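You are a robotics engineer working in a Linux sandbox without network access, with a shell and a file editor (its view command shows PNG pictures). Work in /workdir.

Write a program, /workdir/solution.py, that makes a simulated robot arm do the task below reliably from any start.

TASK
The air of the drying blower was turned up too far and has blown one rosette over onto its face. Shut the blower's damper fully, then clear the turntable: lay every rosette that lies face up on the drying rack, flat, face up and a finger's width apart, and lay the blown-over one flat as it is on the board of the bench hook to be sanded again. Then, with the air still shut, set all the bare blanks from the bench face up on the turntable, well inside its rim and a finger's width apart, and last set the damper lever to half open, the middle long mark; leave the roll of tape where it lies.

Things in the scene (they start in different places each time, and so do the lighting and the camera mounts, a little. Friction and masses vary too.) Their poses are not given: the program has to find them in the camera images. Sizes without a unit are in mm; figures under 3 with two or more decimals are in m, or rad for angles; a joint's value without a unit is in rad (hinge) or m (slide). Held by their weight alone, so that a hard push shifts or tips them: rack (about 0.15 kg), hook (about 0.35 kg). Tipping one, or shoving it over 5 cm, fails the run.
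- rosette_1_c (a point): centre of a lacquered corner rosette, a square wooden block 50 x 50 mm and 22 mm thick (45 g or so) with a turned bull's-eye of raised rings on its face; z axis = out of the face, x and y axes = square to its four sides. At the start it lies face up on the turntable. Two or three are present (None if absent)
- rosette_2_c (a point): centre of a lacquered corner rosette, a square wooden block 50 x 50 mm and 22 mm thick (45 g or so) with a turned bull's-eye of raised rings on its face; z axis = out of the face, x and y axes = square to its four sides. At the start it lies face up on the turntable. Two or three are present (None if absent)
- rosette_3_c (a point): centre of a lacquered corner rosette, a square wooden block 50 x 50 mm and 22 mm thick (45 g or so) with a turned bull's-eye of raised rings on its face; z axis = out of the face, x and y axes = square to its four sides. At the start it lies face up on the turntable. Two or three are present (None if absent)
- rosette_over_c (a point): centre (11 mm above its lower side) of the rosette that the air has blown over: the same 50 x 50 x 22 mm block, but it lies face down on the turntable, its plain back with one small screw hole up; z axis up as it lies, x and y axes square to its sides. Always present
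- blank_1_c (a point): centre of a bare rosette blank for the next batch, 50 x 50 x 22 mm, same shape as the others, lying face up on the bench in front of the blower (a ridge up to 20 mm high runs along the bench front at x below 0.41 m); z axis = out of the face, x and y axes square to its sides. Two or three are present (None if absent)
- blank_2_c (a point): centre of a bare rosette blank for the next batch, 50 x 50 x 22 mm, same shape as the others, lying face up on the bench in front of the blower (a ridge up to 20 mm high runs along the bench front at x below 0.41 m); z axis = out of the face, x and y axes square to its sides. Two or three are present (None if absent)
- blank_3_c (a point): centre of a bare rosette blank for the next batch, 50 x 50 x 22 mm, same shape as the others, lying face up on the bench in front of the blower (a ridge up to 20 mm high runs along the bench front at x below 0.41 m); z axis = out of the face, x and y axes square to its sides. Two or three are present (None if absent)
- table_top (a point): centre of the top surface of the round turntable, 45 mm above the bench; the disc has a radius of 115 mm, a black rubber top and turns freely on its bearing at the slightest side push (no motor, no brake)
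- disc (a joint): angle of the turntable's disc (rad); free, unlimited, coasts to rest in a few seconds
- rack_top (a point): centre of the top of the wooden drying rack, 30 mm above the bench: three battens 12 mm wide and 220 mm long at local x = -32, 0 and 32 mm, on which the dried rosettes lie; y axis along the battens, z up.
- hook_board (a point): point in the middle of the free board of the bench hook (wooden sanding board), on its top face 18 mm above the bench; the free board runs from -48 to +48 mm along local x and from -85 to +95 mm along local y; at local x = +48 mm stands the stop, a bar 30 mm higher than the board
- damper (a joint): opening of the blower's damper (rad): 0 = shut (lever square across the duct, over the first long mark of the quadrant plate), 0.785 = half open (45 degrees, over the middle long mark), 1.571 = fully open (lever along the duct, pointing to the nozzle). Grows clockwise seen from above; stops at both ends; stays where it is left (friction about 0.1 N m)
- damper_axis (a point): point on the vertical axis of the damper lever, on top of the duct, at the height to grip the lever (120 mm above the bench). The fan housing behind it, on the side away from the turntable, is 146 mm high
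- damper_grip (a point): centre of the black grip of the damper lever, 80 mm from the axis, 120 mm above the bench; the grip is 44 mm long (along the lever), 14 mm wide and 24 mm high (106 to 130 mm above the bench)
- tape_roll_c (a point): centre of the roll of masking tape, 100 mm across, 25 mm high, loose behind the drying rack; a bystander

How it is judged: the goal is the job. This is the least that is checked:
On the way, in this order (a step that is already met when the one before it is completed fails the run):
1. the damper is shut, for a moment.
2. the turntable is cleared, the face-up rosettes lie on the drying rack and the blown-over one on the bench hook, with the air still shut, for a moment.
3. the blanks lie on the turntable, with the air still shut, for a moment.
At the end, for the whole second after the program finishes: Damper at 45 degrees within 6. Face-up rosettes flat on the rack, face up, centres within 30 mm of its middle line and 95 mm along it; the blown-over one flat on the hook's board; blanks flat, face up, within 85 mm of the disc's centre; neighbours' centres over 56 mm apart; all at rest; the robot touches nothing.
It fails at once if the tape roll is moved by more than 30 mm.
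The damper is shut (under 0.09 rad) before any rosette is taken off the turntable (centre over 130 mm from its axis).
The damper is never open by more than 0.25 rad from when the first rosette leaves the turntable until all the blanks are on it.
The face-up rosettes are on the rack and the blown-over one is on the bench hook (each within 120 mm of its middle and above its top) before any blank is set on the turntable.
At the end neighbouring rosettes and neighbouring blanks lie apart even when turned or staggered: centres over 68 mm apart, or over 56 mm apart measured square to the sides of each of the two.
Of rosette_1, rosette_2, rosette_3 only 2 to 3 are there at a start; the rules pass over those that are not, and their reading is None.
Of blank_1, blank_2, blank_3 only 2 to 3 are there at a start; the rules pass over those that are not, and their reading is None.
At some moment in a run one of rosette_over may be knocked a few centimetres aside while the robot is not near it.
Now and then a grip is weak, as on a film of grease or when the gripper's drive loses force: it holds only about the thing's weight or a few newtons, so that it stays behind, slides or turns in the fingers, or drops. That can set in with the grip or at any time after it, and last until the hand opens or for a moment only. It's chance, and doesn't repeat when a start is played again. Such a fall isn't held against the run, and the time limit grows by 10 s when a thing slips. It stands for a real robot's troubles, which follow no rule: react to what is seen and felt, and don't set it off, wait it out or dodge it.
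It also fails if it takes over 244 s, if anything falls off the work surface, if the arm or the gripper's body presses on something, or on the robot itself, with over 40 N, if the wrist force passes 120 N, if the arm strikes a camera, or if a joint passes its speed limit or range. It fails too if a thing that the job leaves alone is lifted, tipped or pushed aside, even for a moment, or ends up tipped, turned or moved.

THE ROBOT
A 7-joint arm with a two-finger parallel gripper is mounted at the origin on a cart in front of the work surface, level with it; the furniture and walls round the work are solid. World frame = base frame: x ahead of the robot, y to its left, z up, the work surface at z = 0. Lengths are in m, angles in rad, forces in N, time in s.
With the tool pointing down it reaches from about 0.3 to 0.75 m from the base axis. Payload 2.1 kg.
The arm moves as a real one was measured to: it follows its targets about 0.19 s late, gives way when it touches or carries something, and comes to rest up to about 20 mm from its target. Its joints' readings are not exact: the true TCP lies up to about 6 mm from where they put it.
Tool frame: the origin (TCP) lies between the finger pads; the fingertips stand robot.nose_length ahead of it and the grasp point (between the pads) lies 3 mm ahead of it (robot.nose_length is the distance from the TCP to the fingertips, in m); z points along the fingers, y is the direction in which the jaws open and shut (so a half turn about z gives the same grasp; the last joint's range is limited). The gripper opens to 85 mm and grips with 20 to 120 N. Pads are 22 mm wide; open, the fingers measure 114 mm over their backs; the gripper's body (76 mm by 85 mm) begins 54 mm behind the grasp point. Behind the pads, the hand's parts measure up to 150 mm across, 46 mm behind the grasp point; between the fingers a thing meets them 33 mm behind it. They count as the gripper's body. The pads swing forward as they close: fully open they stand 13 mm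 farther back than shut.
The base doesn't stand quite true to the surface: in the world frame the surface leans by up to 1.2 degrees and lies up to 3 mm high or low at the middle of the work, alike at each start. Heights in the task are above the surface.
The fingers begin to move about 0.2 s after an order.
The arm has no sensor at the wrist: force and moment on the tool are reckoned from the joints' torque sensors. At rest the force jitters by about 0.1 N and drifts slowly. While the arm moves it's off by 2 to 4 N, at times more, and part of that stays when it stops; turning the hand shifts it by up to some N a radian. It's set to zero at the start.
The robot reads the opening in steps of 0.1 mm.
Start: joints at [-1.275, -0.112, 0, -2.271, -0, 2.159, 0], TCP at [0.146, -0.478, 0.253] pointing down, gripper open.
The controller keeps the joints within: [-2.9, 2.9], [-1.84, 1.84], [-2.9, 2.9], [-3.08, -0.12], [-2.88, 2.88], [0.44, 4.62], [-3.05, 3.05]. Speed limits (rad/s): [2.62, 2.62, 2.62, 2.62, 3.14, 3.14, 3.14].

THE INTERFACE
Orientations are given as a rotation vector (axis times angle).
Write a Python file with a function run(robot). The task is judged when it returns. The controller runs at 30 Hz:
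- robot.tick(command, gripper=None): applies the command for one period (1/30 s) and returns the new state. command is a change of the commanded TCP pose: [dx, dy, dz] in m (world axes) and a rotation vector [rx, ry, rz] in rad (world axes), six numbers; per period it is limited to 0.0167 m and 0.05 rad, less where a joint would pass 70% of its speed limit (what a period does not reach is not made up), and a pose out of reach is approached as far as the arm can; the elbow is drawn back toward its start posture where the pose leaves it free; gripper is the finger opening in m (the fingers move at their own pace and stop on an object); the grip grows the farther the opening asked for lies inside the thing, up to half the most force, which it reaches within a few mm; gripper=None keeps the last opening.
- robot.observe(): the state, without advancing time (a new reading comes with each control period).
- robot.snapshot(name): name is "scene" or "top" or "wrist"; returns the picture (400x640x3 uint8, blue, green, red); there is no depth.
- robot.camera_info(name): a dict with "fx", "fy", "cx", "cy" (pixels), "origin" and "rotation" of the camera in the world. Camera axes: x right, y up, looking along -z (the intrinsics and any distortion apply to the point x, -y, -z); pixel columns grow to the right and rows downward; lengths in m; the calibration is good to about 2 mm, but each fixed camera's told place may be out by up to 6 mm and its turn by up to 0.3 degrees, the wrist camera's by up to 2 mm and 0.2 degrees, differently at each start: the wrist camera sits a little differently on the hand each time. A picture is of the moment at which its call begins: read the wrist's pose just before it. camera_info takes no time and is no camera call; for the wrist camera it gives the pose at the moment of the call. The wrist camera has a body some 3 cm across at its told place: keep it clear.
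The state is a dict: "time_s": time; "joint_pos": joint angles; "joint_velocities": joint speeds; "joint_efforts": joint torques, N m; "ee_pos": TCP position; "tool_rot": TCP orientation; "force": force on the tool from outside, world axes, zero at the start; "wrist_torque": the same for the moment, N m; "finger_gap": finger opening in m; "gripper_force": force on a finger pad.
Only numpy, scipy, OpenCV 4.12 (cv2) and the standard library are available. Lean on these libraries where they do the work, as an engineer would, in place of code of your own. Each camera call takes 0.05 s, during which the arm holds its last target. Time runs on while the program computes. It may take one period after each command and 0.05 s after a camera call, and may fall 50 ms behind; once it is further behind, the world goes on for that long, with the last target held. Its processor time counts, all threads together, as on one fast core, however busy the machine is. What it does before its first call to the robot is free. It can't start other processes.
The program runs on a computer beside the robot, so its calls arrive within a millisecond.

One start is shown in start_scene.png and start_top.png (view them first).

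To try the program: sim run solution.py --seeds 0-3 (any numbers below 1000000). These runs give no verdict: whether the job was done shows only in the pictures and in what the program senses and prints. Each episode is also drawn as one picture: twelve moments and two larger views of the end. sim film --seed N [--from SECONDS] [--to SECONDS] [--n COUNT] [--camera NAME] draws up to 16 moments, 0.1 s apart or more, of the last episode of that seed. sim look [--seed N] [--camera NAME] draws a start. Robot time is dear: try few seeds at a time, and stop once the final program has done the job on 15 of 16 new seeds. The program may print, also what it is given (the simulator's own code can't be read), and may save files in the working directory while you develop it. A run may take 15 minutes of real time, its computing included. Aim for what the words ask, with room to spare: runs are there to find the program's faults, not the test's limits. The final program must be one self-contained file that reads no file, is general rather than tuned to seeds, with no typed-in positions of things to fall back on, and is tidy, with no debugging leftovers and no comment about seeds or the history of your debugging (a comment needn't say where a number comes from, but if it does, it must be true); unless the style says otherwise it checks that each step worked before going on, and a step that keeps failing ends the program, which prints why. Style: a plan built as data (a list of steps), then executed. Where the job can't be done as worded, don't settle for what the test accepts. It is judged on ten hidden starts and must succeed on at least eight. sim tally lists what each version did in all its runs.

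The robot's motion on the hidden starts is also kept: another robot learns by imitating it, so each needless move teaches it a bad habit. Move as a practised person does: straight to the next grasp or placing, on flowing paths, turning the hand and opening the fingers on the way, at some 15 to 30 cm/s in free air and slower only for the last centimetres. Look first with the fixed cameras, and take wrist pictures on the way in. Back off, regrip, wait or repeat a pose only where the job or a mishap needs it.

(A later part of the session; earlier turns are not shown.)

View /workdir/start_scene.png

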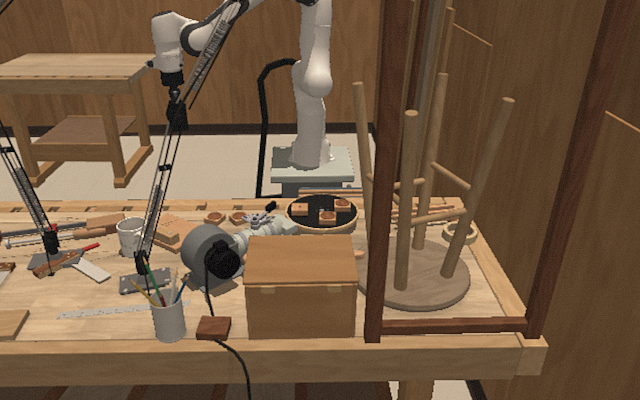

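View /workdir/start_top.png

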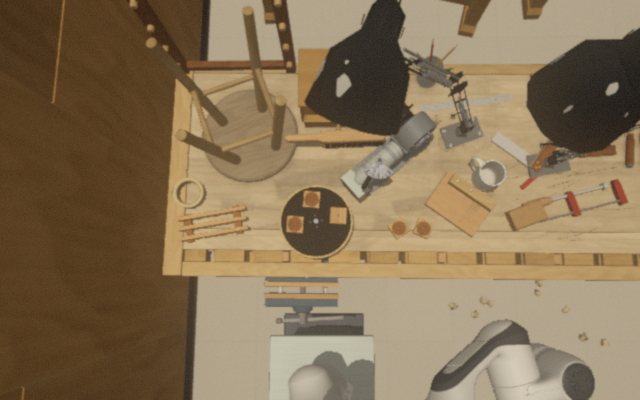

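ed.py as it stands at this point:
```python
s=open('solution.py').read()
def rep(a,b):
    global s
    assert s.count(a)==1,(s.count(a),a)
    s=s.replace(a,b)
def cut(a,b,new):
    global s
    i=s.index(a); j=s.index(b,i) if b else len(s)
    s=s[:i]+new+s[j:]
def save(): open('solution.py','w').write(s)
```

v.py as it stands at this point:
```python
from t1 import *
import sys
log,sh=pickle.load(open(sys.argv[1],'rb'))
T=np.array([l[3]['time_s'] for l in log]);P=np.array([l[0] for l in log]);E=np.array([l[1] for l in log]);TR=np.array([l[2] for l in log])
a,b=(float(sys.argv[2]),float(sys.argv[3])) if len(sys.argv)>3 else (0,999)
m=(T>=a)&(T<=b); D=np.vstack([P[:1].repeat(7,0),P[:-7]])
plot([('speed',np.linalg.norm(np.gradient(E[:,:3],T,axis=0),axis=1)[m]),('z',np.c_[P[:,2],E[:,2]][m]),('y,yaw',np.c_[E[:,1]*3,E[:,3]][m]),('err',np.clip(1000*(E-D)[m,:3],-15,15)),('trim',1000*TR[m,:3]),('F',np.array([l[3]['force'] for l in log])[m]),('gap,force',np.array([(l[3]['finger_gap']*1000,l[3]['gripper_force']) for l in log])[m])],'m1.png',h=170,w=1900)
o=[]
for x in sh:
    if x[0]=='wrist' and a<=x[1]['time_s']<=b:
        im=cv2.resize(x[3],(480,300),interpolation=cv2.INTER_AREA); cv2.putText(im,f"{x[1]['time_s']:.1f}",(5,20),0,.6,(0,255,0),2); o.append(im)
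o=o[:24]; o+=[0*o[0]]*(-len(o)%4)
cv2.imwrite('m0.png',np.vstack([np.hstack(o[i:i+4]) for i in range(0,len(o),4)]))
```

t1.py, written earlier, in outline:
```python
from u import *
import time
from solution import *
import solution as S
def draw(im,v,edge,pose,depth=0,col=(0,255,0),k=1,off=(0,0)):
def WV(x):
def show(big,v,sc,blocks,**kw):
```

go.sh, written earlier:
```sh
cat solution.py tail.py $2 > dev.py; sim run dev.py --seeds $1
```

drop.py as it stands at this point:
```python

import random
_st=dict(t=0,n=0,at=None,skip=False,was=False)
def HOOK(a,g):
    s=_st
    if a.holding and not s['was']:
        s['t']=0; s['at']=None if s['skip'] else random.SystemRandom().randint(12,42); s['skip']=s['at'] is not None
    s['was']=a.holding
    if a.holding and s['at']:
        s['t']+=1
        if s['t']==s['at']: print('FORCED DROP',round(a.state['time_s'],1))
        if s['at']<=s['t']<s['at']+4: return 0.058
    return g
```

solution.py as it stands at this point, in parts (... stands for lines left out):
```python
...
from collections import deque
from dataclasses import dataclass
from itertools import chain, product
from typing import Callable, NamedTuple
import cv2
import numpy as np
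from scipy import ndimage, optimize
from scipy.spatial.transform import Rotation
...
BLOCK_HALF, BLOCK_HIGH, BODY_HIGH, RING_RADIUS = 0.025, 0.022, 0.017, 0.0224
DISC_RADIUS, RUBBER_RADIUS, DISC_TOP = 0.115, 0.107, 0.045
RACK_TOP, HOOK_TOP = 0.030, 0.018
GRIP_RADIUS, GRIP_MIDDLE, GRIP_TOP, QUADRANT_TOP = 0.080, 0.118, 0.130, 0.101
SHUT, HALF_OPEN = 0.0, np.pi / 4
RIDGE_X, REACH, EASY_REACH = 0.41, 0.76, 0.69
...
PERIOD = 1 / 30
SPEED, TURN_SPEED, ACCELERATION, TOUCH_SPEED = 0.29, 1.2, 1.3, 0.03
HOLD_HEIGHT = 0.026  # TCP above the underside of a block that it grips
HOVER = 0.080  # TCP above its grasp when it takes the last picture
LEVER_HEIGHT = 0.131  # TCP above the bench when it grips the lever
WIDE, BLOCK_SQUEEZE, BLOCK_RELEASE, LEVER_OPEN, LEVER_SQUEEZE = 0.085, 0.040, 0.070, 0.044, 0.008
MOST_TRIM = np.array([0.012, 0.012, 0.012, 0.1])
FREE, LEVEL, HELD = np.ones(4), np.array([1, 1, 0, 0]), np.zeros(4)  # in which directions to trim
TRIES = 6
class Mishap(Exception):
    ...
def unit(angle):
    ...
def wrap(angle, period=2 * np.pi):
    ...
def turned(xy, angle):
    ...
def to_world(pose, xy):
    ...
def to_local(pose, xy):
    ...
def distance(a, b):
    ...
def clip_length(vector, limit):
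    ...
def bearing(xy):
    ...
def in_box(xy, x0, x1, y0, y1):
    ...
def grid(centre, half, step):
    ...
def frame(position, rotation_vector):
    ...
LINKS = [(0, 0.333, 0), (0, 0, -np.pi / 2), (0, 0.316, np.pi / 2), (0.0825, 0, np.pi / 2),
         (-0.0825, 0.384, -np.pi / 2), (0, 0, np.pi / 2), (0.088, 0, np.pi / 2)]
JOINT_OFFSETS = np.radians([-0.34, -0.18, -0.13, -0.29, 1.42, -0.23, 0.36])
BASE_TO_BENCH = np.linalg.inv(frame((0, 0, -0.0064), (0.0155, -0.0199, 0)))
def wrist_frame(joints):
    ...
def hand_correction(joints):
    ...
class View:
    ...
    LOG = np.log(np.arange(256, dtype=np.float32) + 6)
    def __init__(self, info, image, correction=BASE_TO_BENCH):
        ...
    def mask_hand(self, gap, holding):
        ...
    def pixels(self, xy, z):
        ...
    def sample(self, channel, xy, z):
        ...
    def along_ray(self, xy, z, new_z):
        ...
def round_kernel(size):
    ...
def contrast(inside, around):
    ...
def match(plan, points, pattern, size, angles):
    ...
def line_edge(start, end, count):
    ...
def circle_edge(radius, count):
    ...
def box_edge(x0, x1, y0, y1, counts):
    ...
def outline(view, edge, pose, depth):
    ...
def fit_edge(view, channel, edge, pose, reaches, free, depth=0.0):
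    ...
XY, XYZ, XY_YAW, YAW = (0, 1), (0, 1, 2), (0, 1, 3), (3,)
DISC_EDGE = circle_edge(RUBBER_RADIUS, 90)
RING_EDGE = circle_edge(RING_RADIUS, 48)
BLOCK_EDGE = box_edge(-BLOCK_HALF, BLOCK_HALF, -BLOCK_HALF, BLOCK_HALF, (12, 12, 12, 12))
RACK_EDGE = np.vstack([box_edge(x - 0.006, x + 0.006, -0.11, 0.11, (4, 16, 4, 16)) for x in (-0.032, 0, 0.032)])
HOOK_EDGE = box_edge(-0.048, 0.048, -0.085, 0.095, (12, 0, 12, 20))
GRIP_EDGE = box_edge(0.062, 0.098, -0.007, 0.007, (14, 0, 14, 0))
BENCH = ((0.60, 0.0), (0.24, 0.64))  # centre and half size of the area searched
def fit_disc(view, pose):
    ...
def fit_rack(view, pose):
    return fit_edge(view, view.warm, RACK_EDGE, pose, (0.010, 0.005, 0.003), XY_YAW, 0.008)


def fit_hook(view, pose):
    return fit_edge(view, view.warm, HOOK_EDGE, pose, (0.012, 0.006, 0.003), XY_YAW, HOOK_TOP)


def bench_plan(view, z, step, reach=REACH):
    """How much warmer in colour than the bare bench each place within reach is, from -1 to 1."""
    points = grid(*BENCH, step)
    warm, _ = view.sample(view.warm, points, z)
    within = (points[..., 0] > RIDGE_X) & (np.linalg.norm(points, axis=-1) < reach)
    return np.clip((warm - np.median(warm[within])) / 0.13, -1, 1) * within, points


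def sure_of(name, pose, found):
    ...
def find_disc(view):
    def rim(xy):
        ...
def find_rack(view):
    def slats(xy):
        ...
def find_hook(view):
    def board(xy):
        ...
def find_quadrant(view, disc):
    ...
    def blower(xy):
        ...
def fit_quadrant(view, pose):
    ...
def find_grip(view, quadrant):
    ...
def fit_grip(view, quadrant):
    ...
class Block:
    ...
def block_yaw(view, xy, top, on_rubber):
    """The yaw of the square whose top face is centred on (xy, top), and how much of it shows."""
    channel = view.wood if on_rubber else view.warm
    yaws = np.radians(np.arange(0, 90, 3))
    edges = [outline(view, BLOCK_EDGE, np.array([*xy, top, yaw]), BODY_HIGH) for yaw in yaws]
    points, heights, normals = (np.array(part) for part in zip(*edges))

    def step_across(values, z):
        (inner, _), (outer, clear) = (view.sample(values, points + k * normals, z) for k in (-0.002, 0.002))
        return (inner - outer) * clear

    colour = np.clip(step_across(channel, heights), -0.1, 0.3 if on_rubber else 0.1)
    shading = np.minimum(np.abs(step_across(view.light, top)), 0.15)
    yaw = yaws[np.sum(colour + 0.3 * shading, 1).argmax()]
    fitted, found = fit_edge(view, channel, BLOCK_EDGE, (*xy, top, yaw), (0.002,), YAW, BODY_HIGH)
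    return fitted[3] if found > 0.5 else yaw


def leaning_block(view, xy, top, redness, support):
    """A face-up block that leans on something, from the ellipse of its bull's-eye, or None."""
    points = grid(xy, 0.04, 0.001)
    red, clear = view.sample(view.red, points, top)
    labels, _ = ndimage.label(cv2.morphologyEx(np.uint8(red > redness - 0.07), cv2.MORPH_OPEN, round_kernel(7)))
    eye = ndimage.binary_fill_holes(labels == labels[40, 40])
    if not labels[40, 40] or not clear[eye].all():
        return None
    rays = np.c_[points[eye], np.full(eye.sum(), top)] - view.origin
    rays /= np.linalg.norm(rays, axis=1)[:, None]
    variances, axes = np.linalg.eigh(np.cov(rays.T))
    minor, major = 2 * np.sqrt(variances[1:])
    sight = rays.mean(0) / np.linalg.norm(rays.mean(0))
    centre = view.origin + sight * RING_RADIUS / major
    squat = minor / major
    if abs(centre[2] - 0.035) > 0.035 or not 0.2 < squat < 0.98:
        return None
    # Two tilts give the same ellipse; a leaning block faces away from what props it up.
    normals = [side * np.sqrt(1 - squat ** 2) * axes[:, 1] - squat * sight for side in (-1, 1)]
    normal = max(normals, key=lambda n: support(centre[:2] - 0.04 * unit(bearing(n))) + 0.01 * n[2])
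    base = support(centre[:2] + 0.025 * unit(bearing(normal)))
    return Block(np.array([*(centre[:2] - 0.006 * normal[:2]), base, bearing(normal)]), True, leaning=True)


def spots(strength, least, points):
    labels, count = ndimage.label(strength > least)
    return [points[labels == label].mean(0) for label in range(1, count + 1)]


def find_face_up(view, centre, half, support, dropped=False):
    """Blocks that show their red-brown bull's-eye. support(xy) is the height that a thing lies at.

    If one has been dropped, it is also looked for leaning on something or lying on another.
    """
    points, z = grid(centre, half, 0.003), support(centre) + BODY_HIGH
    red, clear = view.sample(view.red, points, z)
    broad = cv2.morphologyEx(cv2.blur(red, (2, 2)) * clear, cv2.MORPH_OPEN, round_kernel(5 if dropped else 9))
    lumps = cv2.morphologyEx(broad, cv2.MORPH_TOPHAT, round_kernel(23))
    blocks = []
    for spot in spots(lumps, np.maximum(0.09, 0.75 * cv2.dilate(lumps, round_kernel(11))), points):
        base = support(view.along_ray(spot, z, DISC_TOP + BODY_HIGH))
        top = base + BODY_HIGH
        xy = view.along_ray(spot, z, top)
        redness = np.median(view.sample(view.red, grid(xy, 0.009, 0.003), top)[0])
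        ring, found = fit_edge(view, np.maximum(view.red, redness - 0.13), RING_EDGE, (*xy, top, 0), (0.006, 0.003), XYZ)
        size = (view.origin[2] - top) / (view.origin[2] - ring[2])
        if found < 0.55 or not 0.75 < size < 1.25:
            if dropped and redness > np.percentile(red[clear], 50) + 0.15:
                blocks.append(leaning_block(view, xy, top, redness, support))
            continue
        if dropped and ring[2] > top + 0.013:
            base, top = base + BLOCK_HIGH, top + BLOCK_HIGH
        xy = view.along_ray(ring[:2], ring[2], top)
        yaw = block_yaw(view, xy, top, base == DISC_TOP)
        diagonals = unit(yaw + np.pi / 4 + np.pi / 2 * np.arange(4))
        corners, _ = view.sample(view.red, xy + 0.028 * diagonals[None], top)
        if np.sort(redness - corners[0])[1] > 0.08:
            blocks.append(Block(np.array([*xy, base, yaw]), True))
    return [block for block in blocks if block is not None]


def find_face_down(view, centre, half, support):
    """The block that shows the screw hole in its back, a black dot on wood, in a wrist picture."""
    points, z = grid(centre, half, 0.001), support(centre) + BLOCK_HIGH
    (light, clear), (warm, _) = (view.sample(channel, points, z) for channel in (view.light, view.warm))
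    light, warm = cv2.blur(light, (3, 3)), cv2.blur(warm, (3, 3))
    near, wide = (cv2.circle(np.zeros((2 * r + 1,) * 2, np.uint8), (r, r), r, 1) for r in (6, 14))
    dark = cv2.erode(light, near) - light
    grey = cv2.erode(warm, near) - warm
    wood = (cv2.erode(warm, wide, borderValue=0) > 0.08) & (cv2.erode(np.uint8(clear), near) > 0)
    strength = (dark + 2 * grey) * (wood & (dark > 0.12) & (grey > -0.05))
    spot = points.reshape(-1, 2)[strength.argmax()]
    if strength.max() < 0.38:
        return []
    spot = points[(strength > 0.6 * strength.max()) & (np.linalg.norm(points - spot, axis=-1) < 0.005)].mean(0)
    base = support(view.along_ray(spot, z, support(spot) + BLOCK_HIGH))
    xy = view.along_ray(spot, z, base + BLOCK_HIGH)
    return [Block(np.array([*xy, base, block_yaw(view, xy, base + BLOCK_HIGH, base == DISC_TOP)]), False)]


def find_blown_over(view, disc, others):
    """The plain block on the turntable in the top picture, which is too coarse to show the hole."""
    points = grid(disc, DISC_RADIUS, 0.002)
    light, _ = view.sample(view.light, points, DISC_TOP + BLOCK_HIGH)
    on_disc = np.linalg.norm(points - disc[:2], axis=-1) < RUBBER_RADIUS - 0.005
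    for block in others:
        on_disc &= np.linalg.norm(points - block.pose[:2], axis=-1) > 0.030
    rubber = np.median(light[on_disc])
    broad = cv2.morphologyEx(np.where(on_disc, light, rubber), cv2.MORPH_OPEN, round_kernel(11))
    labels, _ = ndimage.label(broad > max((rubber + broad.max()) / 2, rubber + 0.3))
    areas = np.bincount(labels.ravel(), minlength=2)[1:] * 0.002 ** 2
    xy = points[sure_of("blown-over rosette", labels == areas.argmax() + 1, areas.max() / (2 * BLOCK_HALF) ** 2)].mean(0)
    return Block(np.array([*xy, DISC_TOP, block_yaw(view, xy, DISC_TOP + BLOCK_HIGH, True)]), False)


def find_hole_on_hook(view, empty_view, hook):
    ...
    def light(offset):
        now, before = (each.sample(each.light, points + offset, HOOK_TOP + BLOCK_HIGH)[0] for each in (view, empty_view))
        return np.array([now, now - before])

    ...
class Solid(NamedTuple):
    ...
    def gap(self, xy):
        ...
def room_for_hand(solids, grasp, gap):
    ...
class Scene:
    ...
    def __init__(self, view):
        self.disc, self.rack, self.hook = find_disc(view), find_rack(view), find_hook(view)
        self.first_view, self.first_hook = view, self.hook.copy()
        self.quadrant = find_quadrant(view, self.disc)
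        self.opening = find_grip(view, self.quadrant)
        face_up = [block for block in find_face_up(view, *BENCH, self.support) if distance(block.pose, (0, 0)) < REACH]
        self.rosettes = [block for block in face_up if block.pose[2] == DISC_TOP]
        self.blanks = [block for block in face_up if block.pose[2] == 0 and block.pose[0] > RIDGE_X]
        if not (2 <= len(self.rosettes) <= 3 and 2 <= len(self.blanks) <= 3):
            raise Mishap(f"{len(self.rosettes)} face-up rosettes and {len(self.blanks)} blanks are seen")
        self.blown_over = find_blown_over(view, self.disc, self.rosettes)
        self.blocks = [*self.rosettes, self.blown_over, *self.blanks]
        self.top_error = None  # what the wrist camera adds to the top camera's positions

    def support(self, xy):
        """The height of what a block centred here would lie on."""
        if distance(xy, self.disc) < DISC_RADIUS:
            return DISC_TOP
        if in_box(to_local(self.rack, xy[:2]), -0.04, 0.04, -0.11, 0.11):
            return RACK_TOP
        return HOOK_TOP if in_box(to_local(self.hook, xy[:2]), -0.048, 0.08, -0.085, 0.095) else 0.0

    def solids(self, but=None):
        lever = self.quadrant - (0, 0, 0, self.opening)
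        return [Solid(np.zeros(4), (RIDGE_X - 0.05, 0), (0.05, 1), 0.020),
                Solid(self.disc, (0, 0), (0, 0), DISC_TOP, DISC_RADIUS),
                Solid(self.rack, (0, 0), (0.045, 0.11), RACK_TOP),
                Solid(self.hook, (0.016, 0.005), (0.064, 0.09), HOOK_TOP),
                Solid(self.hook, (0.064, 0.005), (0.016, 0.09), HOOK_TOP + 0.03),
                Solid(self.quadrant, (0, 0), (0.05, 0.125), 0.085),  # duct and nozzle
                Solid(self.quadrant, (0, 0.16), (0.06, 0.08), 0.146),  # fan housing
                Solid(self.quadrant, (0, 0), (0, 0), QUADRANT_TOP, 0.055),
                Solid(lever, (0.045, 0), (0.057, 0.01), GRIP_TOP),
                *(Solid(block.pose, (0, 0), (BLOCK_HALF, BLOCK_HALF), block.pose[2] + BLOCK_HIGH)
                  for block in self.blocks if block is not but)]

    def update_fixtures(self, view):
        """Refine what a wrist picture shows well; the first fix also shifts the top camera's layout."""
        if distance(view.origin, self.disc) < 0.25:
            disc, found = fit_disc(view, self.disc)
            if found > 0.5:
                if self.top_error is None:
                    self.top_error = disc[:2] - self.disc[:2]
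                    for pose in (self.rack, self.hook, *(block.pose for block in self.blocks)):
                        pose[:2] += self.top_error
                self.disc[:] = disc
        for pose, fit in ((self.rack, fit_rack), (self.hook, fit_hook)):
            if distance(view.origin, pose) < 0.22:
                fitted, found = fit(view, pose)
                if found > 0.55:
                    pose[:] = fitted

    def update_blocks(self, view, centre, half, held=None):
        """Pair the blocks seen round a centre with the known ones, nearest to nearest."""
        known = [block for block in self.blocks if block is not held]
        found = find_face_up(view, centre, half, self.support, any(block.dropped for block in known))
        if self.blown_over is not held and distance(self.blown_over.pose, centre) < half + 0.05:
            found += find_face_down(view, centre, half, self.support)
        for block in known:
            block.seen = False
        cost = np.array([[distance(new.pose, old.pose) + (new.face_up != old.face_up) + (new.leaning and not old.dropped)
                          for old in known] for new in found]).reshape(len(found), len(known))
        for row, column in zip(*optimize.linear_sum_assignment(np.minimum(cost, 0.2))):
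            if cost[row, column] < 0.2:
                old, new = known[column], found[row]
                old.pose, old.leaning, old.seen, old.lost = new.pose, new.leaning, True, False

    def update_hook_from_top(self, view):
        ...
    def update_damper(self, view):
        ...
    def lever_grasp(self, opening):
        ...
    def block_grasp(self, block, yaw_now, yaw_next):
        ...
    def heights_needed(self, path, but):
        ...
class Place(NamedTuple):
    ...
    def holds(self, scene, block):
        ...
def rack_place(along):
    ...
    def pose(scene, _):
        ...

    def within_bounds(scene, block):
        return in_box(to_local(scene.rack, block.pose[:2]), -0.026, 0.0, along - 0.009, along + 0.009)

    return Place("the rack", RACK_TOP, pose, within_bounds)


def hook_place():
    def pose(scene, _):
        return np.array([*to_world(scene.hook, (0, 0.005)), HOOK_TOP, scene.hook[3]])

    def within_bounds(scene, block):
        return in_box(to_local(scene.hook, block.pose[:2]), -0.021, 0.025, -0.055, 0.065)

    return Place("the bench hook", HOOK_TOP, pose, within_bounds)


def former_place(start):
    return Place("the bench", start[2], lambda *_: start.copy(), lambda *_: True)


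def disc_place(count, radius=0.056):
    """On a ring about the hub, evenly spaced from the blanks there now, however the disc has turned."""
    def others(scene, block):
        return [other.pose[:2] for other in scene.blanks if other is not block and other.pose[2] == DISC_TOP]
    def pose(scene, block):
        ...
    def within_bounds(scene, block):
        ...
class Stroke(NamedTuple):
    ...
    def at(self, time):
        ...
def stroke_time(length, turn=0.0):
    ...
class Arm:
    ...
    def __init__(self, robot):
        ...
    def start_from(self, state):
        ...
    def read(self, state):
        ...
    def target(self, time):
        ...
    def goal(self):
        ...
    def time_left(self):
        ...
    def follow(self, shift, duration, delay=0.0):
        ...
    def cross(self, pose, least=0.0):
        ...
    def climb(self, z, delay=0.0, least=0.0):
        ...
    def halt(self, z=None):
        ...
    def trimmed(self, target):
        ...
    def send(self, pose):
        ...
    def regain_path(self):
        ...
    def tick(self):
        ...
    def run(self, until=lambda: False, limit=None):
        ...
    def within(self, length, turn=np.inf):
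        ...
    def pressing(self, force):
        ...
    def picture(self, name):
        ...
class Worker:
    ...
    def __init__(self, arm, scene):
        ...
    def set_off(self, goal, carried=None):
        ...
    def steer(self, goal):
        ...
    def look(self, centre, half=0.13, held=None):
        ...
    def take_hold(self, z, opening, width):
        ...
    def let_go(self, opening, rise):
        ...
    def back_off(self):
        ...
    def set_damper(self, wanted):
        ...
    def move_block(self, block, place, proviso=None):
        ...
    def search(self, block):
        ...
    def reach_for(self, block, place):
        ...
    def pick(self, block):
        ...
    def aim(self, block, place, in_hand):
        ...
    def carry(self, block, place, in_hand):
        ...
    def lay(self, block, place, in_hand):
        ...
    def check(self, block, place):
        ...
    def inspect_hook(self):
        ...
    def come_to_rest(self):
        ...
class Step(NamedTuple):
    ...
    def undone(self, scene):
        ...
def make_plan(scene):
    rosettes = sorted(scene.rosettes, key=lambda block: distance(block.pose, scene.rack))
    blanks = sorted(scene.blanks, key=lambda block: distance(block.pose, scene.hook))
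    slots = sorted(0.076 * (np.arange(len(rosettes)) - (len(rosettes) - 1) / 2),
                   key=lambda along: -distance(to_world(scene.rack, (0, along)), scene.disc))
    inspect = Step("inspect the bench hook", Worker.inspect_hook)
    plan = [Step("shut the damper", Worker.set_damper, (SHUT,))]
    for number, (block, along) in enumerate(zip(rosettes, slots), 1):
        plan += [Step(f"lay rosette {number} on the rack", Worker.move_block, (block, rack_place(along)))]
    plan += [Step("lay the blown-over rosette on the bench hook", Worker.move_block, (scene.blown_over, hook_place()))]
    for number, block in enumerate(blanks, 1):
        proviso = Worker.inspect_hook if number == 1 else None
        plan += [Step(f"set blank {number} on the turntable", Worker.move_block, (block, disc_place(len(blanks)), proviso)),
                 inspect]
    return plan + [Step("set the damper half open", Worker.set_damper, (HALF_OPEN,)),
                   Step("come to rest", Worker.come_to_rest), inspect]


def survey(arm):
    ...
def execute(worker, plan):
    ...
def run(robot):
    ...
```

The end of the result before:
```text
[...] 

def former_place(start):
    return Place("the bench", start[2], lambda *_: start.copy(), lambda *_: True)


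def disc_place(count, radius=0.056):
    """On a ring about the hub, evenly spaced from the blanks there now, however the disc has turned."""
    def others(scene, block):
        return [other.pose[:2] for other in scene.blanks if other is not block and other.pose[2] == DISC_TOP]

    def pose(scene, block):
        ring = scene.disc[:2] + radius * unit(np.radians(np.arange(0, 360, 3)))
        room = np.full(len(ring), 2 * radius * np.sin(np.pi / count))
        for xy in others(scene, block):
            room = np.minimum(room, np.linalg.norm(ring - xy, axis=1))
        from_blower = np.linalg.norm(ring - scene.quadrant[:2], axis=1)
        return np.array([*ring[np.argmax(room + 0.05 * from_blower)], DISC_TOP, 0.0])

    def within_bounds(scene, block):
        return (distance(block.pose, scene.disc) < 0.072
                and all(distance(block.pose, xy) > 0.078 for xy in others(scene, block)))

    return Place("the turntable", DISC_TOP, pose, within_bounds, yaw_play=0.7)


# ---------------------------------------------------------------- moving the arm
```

```bash
cd /workdir; python3 - <<'E'
from ed import *
import ed
rep("(xy, top), and how much of it shows.","(xy, top).")
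rep('''        ring, found = fit_edge(view, np.maximum(view.red, redness - 0.13), RING_EDGE, (*xy, top, 0), (0.006, 0.003), XYZ)''','''        only_eye = np.maximum(view.red, redness - 0.13)  # flattens the block's own outline
        ring, found = fit_edge(view, only_eye, RING_EDGE, (*xy, top, 0), (0.006, 0.003), XYZ)''')
rep('''    xy = points[sure_of("blown-over rosette", labels == areas.argmax() + 1, areas.max() / (2 * BLOCK_HALF) ** 2)].mean(0)
''','''    largest = sure_of("blown-over rosette", labels == areas.argmax() + 1, areas.max() / (2 * BLOCK_HALF) ** 2)
    xy = points[largest].mean(0)
''')
rep('''        now, before = (each.sample(each.light, points + offset, HOOK_TOP + BLOCK_HIGH)[0] for each in (view, empty_view))''','''        now, before = (v.sample(v.light, points + offset, HOOK_TOP + BLOCK_HIGH)[0] for v in (view, empty_view))''')
rep('''        cost = np.array([[distance(new.pose, old.pose) + (new.face_up != old.face_up) + (new.leaning and not old.dropped)
                          for old in known] for new in found]).reshape(len(found), len(known))
''','''        cost = np.ones((len(found), len(known)))
        for (row, new), (column, old) in product(enumerate(found), enumerate(known)):
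            if new.face_up == old.face_up and (old.dropped or not new.leaning):
                cost[row, column] = distance(new.pose, old.pose)
''')
rep('''        plan += [Step(f"set blank {number} on the turntable", Worker.move_block, (block, disc_place(len(blanks)), proviso)),
                 inspect]''','''        place = disc_place(len(blanks))
        plan += [Step(f"set blank {number} on the turntable", Worker.move_block, (block, place, proviso)), inspect]''')
rep("self.top_error = None  # what the wrist camera adds to the top camera's positions","self.aligned = False  # whether the layout has been shifted to agree with the wrist camera")
rep('''                if self.top_error is None:
                    self.top_error = disc[:2] - self.disc[:2]
''','''                if not self.aligned:
''')
rep('''+= self.top_error
                self.disc[:] = disc''','''+= disc[:2] - self.disc[:2]
                self.disc[:], self.aligned = disc, True''')
rep('''def spots(strength, least, points):
    labels, count = ndimage.label(strength > least)
    return [points[labels == label].mean(0) for label in range(1, count + 1)]


''','')
rep('''    blocks = []
    for spot in spots(lumps, np.maximum(0.09, 0.75 * cv2.dilate(lumps, round_kernel(11))), points):
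''','''    labels, count = ndimage.label(lumps > np.maximum(0.09, 0.75 * cv2.dilate(lumps, round_kernel(11))))
    blocks = []
    for label in range(1, count + 1):
        spot = points[labels == label].mean(0)
''')
rep("def bench_plan(view, z, step, reach=REACH):","def bench_plan(view, z, step, reach):")
rep('''def former_place(start):
''','''def former_place(start):
    """Back where the block was picked up."""
''')
rep('''def hook_place():
''','''def hook_place():
    """In the middle of the free board, the jaws opening along the stop."""
''')
save()
E
awk 'length>120{print FILENAME": "FNR": "length}' solution.py; wc -l solution.py
cat > drop.py <<'E'

import random
_st=dict(t=0,n=0,at=None,skip=False,was=False)
def HOOK(a,g):
    s=_st
    if a.holding and not s['was']:
        s['t']=0; rr=random.SystemRandom(); s['n']+=not s['skip']
        s['at']=None if s['skip'] else (rr.randint(3,9) if a.pose[2]>.06 else rr.randint(36,48)); s['skip']=s['at'] is not None
    s['was']=a.holding
    if a.holding and s['at']:
        s['t']+=1
        if s['t']==s['at']: print('FORCED DROP',round(a.state['time_s'],1))
        if s['at']<=s['t']<s['at']+4: return 0.058
    return g
E
sh go.sh 2,8 drop.py
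```

```text
1135 solution.py
seed 2: ran (66.02 s, 0.4 s of it while the program computed)
  peaks (forces smoothed over 0.04 s; joint_speed as a share of its limit): {'wrist_N': 15.19, 'joint_speed': 0.44}
  printed:
      6.7 s  shut the damper: done
    FORCED DROP 9.9
     10.6 s  lay rosette 1 on the rack: the block slipped from the fingers
     16.1 s  lay rosette 1 on the rack: done
    FORCED DROP 19.5
     20.3 s  lay rosette 2 on the rack: the block slipped from the fingers
     26.1 s  lay rosette 2 on the rack: done
    FORCED DROP 29.4
     30.1 s  lay rosette 3 on the rack: the block slipped from the fingers
     35.7 s  lay rosette 3 on the rack: done
    FORCED DROP 38.3
     39.0 s  lay the blown-over rosette on the bench hook: the block slipped from the fingers
     45.3 s  lay the blown-over rosette on the bench hook: done
    FORCED DROP 49.4
     50.1 s  set blank 1 on the turntable: the block slipped from the fingers
     54.4 s  set blank 1 on the turntable: done
     54.4 s  inspect the bench hook: done
    FORCED DROP 58.5
     59.5 s  set blank 2 on the turntable: done
     59.6 s  inspect the bench hook: done
     64.3 s  set the damper half open: done
     64.5 s  come to rest: done
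     64.5 s  inspect the bench hook: done
    The job is done.
    rack [[-14, -76], [-16, 78], [-13, 2]] hook [18, 7] disc [[33, -44], [-41, 37]] damper 44.8
    d/run_1799226618.36.pkl
seed 8: ran (79.04 s, 0.23 s of it while the program computed)
  peaks (forces smoothed over 0.04 s; joint_speed as a share of its limit): {'wrist_N': 10.15, 'joint_speed': 0.66}
  printed:
      6.5 s  shut the damper: done
    FORCED DROP 9.7
     10.4 s  lay rosette 1 on the rack: the block slipped from the fingers
     16.3 s  lay rosette 1 on the rack: done
    FORCED DROP 19.8
     20.5 s  lay rosette 2 on the rack: the block slipped from the fingers
     26.1 s  lay rosette 2 on the rack: done
    FORCED DROP 29.3
     30.1 s  lay rosette 3 on the rack: the block slipped from the fingers
     35.7 s  lay rosette 3 on the rack: done
    FORCED DROP 37.9
     38.7 s  lay the blown-over rosette on the bench hook: the block slipped from the fingers
     45.0 s  lay the blown-over rosette on the bench hook: done
    FORCED DROP 49.1
     49.9 s  set blank 1 on the turntable: the block slipped from the fingers
     53.2 s  lay the blown-over rosette on the bench hook: the block is not where it was
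     58.9 s  lay the blown-over rosette on the bench hook: done
     64.7 s  set blank 1 on the turntable: the block is not where it was
     69.4 s  set blank 1 on the turntable: the block is nowhere to be seen lying the right way up
     72.1 s  set blank 1 on the turntable: the block is nowhere to be seen lying the right way up
     74.8 s  set blank 1 on the turntable: the block is nowhere to be seen lying the right way up
     77.4 s  set blank 1 on the turntable: the block is nowhere to be seen lying the right way up
    Stopped: could not set blank 1 on the turntable in 6 tries.
    rack [[-12, 74], [-14, -76], [-15, 0]] hook [-1, 5] disc [[-27, -269], [-25, -187], [-262, 32]] damper -0.4
    d/run_1799226634.72.pkl
seed 2 drawn, picture: /workdir/pics/film_27_2.png
seed 8 drawn, picture: /workdir/pics/film_27_8.png
2 run
```

```bash
cd /workdir; python3 v.py d/run_1799226634.72.pkl 47 68; grep -n "^def \|^class " solution.py | awk -F'[ (:]' '{print $3}' | sort | uniq -d
```

View /workdir/m0.png

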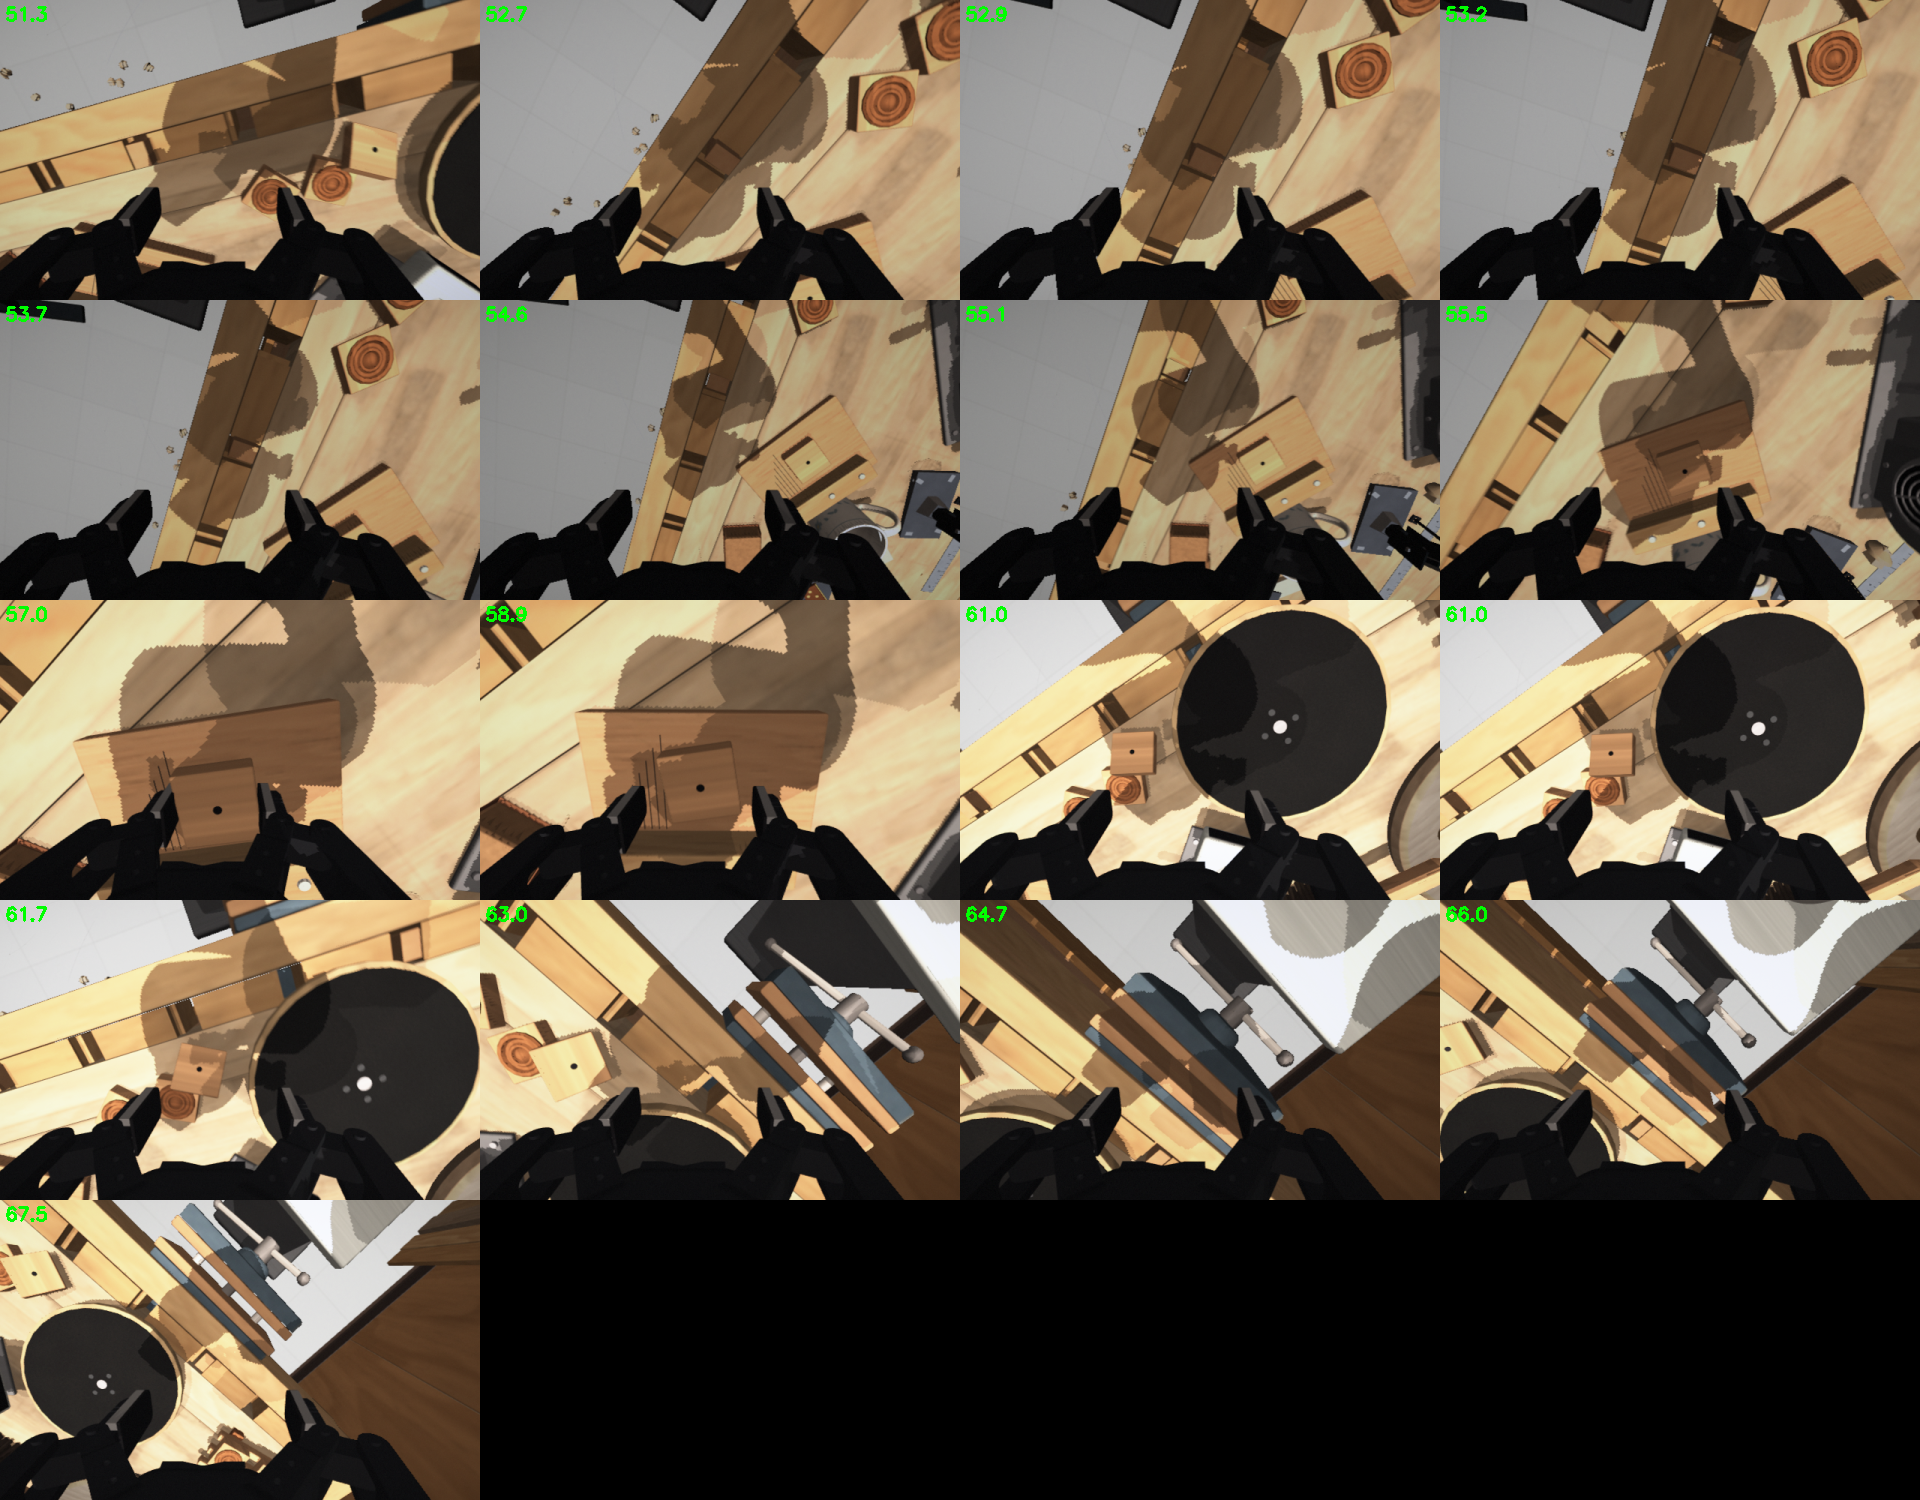

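```bash
cd /workdir; python3 - <<'E'
from ed import *
rep('''        for (row, new), (column, old) in product(enumerate(found), enumerate(known)):
            if new.face_up == old.face_up and (old.dropped or not new.leaning):
                cost[row, column] = distance(new.pose, old.pose)
''','''        for column, old in enumerate(known):
            # A block whose place is out of sight is not taken to have moved far.
            _, in_sight = view.sample(view.light, grid(old.pose, 0.015, 0.015), old.pose[2] + BLOCK_HIGH)
            farthest = 0.2 if old.lost or in_sight.all() else 0.03
            for row, new in enumerate(found):
                alike = new.face_up == old.face_up and (old.dropped or not new.leaning)
                if alike and self.in_work_area(new.pose) and distance(new.pose, old.pose) < farthest:
                    cost[row, column] = distance(new.pose, old.pose)
''')
rep('''    def solids(self''','''    def in_work_area(self, pose):
        return (pose[0] > RIDGE_X or pose[2] >= RACK_TOP) and distance(pose, (0, 0)) < REACH

    def solids(self''')
rep("if distance(block.pose, (0, 0)) < REACH]","if self.in_work_area(block.pose)]")
rep("if block.pose[2] == 0 and block.pose[0] > RIDGE_X]","if block.pose[2] == 0]")
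rep("if dropped and redness > np.percentile(red[clear], 50) + 0.15:","if dropped and redness > np.median(red) + 0.15:")
save()
E
cat > t12.py <<'E'
from t1 import *
import sys
# replay: list face-down detections that are not on disc/hook
o=[]
for f in sorted(glob.glob('d/run*')):
    log,sh=pickle.load(open(f,'rb')); sc=Scene(View(sh[0][2],sh[0][3]))
    for x in sh:
        if x[0]=='wrist':
            v=WV(x)
            for c in (x[1]['ee_pos'][:2],):
              for b in find_face_down(v,c,.2,sc.support):
                if b.pose[2] in (0,RACK_TOP):
                    im=cv2.remap(x[3],*v.pixels(grid(b.pose,.035,.0007),b.pose[2]+.022),cv2.INTER_LINEAR)[:100,:100].copy()
                    cv2.putText(im,'%.2f %.2f'%tuple(b.pose[:2]),(2,12),0,.42,(0,255,0) if sc.in_work_area(b.pose) else (0,0,255)); o.append(im)
o+=[0*o[0]]*(-len(o)%16)
cv2.imwrite('m.png',np.vstack([np.hstack(o[i:i+16]) for i in range(0,len(o),16)]))
E
python3 t12.py; python3 t1.py | awk '{printf "%s %s %s|", $1,$12,$13}'
```

View /workdir/m.png

```text
00 3 2|01 3 2|02 3 2|03 3 3|04 3 3|05 3 2|06 3 2|07 3 3|08 3 3|09 2 3|10 2 2|11 3 2|12 2 3|13 3 3|14 2 3|15 2 2|16 2 3|17 2 3|18 3 3|19 3 3|20 3 2|21 3 3|22 3 3|23 2 2|24 2 3|25 2 2|26 2 3|27 3 2|28 3 3|29 2 2|30 2 3|31 3 3|32 2 3|33 2 3|34 3 2|35 2 3|36 2 2|37 3 3|38 2 2|39 3 3|
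```

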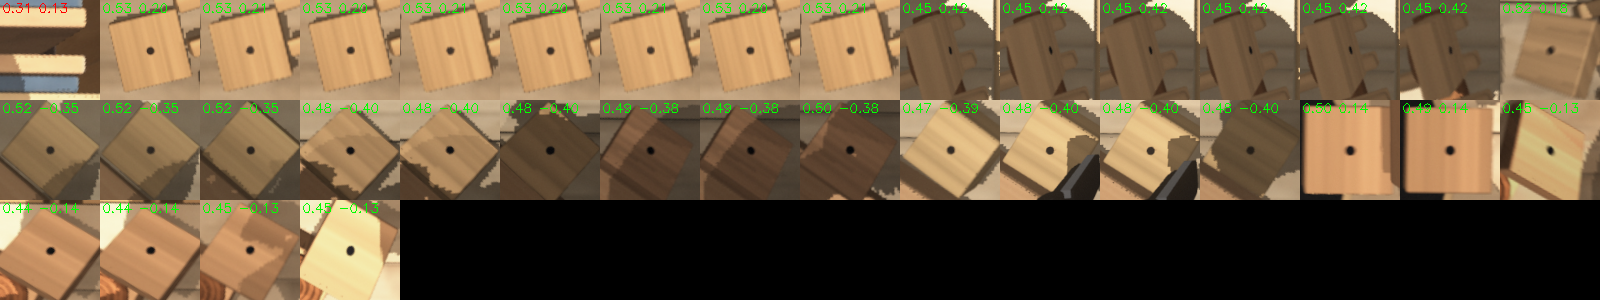

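```bash
cd /workdir; python3 - <<'E'
from ed import *
rep('''def leaning_block(''','''def lies_at(view, spot, z, face_height, support):
    """The height of the support under a face that shows at `spot` of a plan view made at height z."""
    return next((base for base in (DISC_TOP, RACK_TOP, HOOK_TOP)
                 if support(view.along_ray(spot, z, base + face_height)) == base), 0.0)


def leaning_block(''')
rep("support(view.along_ray(spot, z, DISC_TOP + BODY_HIGH))","lies_at(view, spot, z, BODY_HIGH, support)")
rep("support(view.along_ray(spot, z, support(spot) + BLOCK_HIGH))","lies_at(view, spot, z, BLOCK_HIGH, support)")
save()
E
python3 - <<'E'
from t1 import *
log,sh=pickle.load(open('d/run_1799226634.72.pkl','rb')); sc=Scene(View(sh[0][2],sh[0][3])); o=[]
for x in sh:
    if x[0]=='wrist' and 44.5<x[1]['time_s']<50:
        v=WV(x); c=min(sc.blanks,key=lambda b:b.pose[1]).pose
        print(x[1]['time_s'],[b.pose for b in find_face_down(v,c,.13,sc.support)]); o.append(x[3])
cv2.imwrite('m.png',np.hstack(o[:3]))
E
```

View /workdir/m.png

```text
44.9583 []
45.675 [array([ 0.38391894, -0.38621849,  0.        ,  0.        ])]
46.2583 []
```

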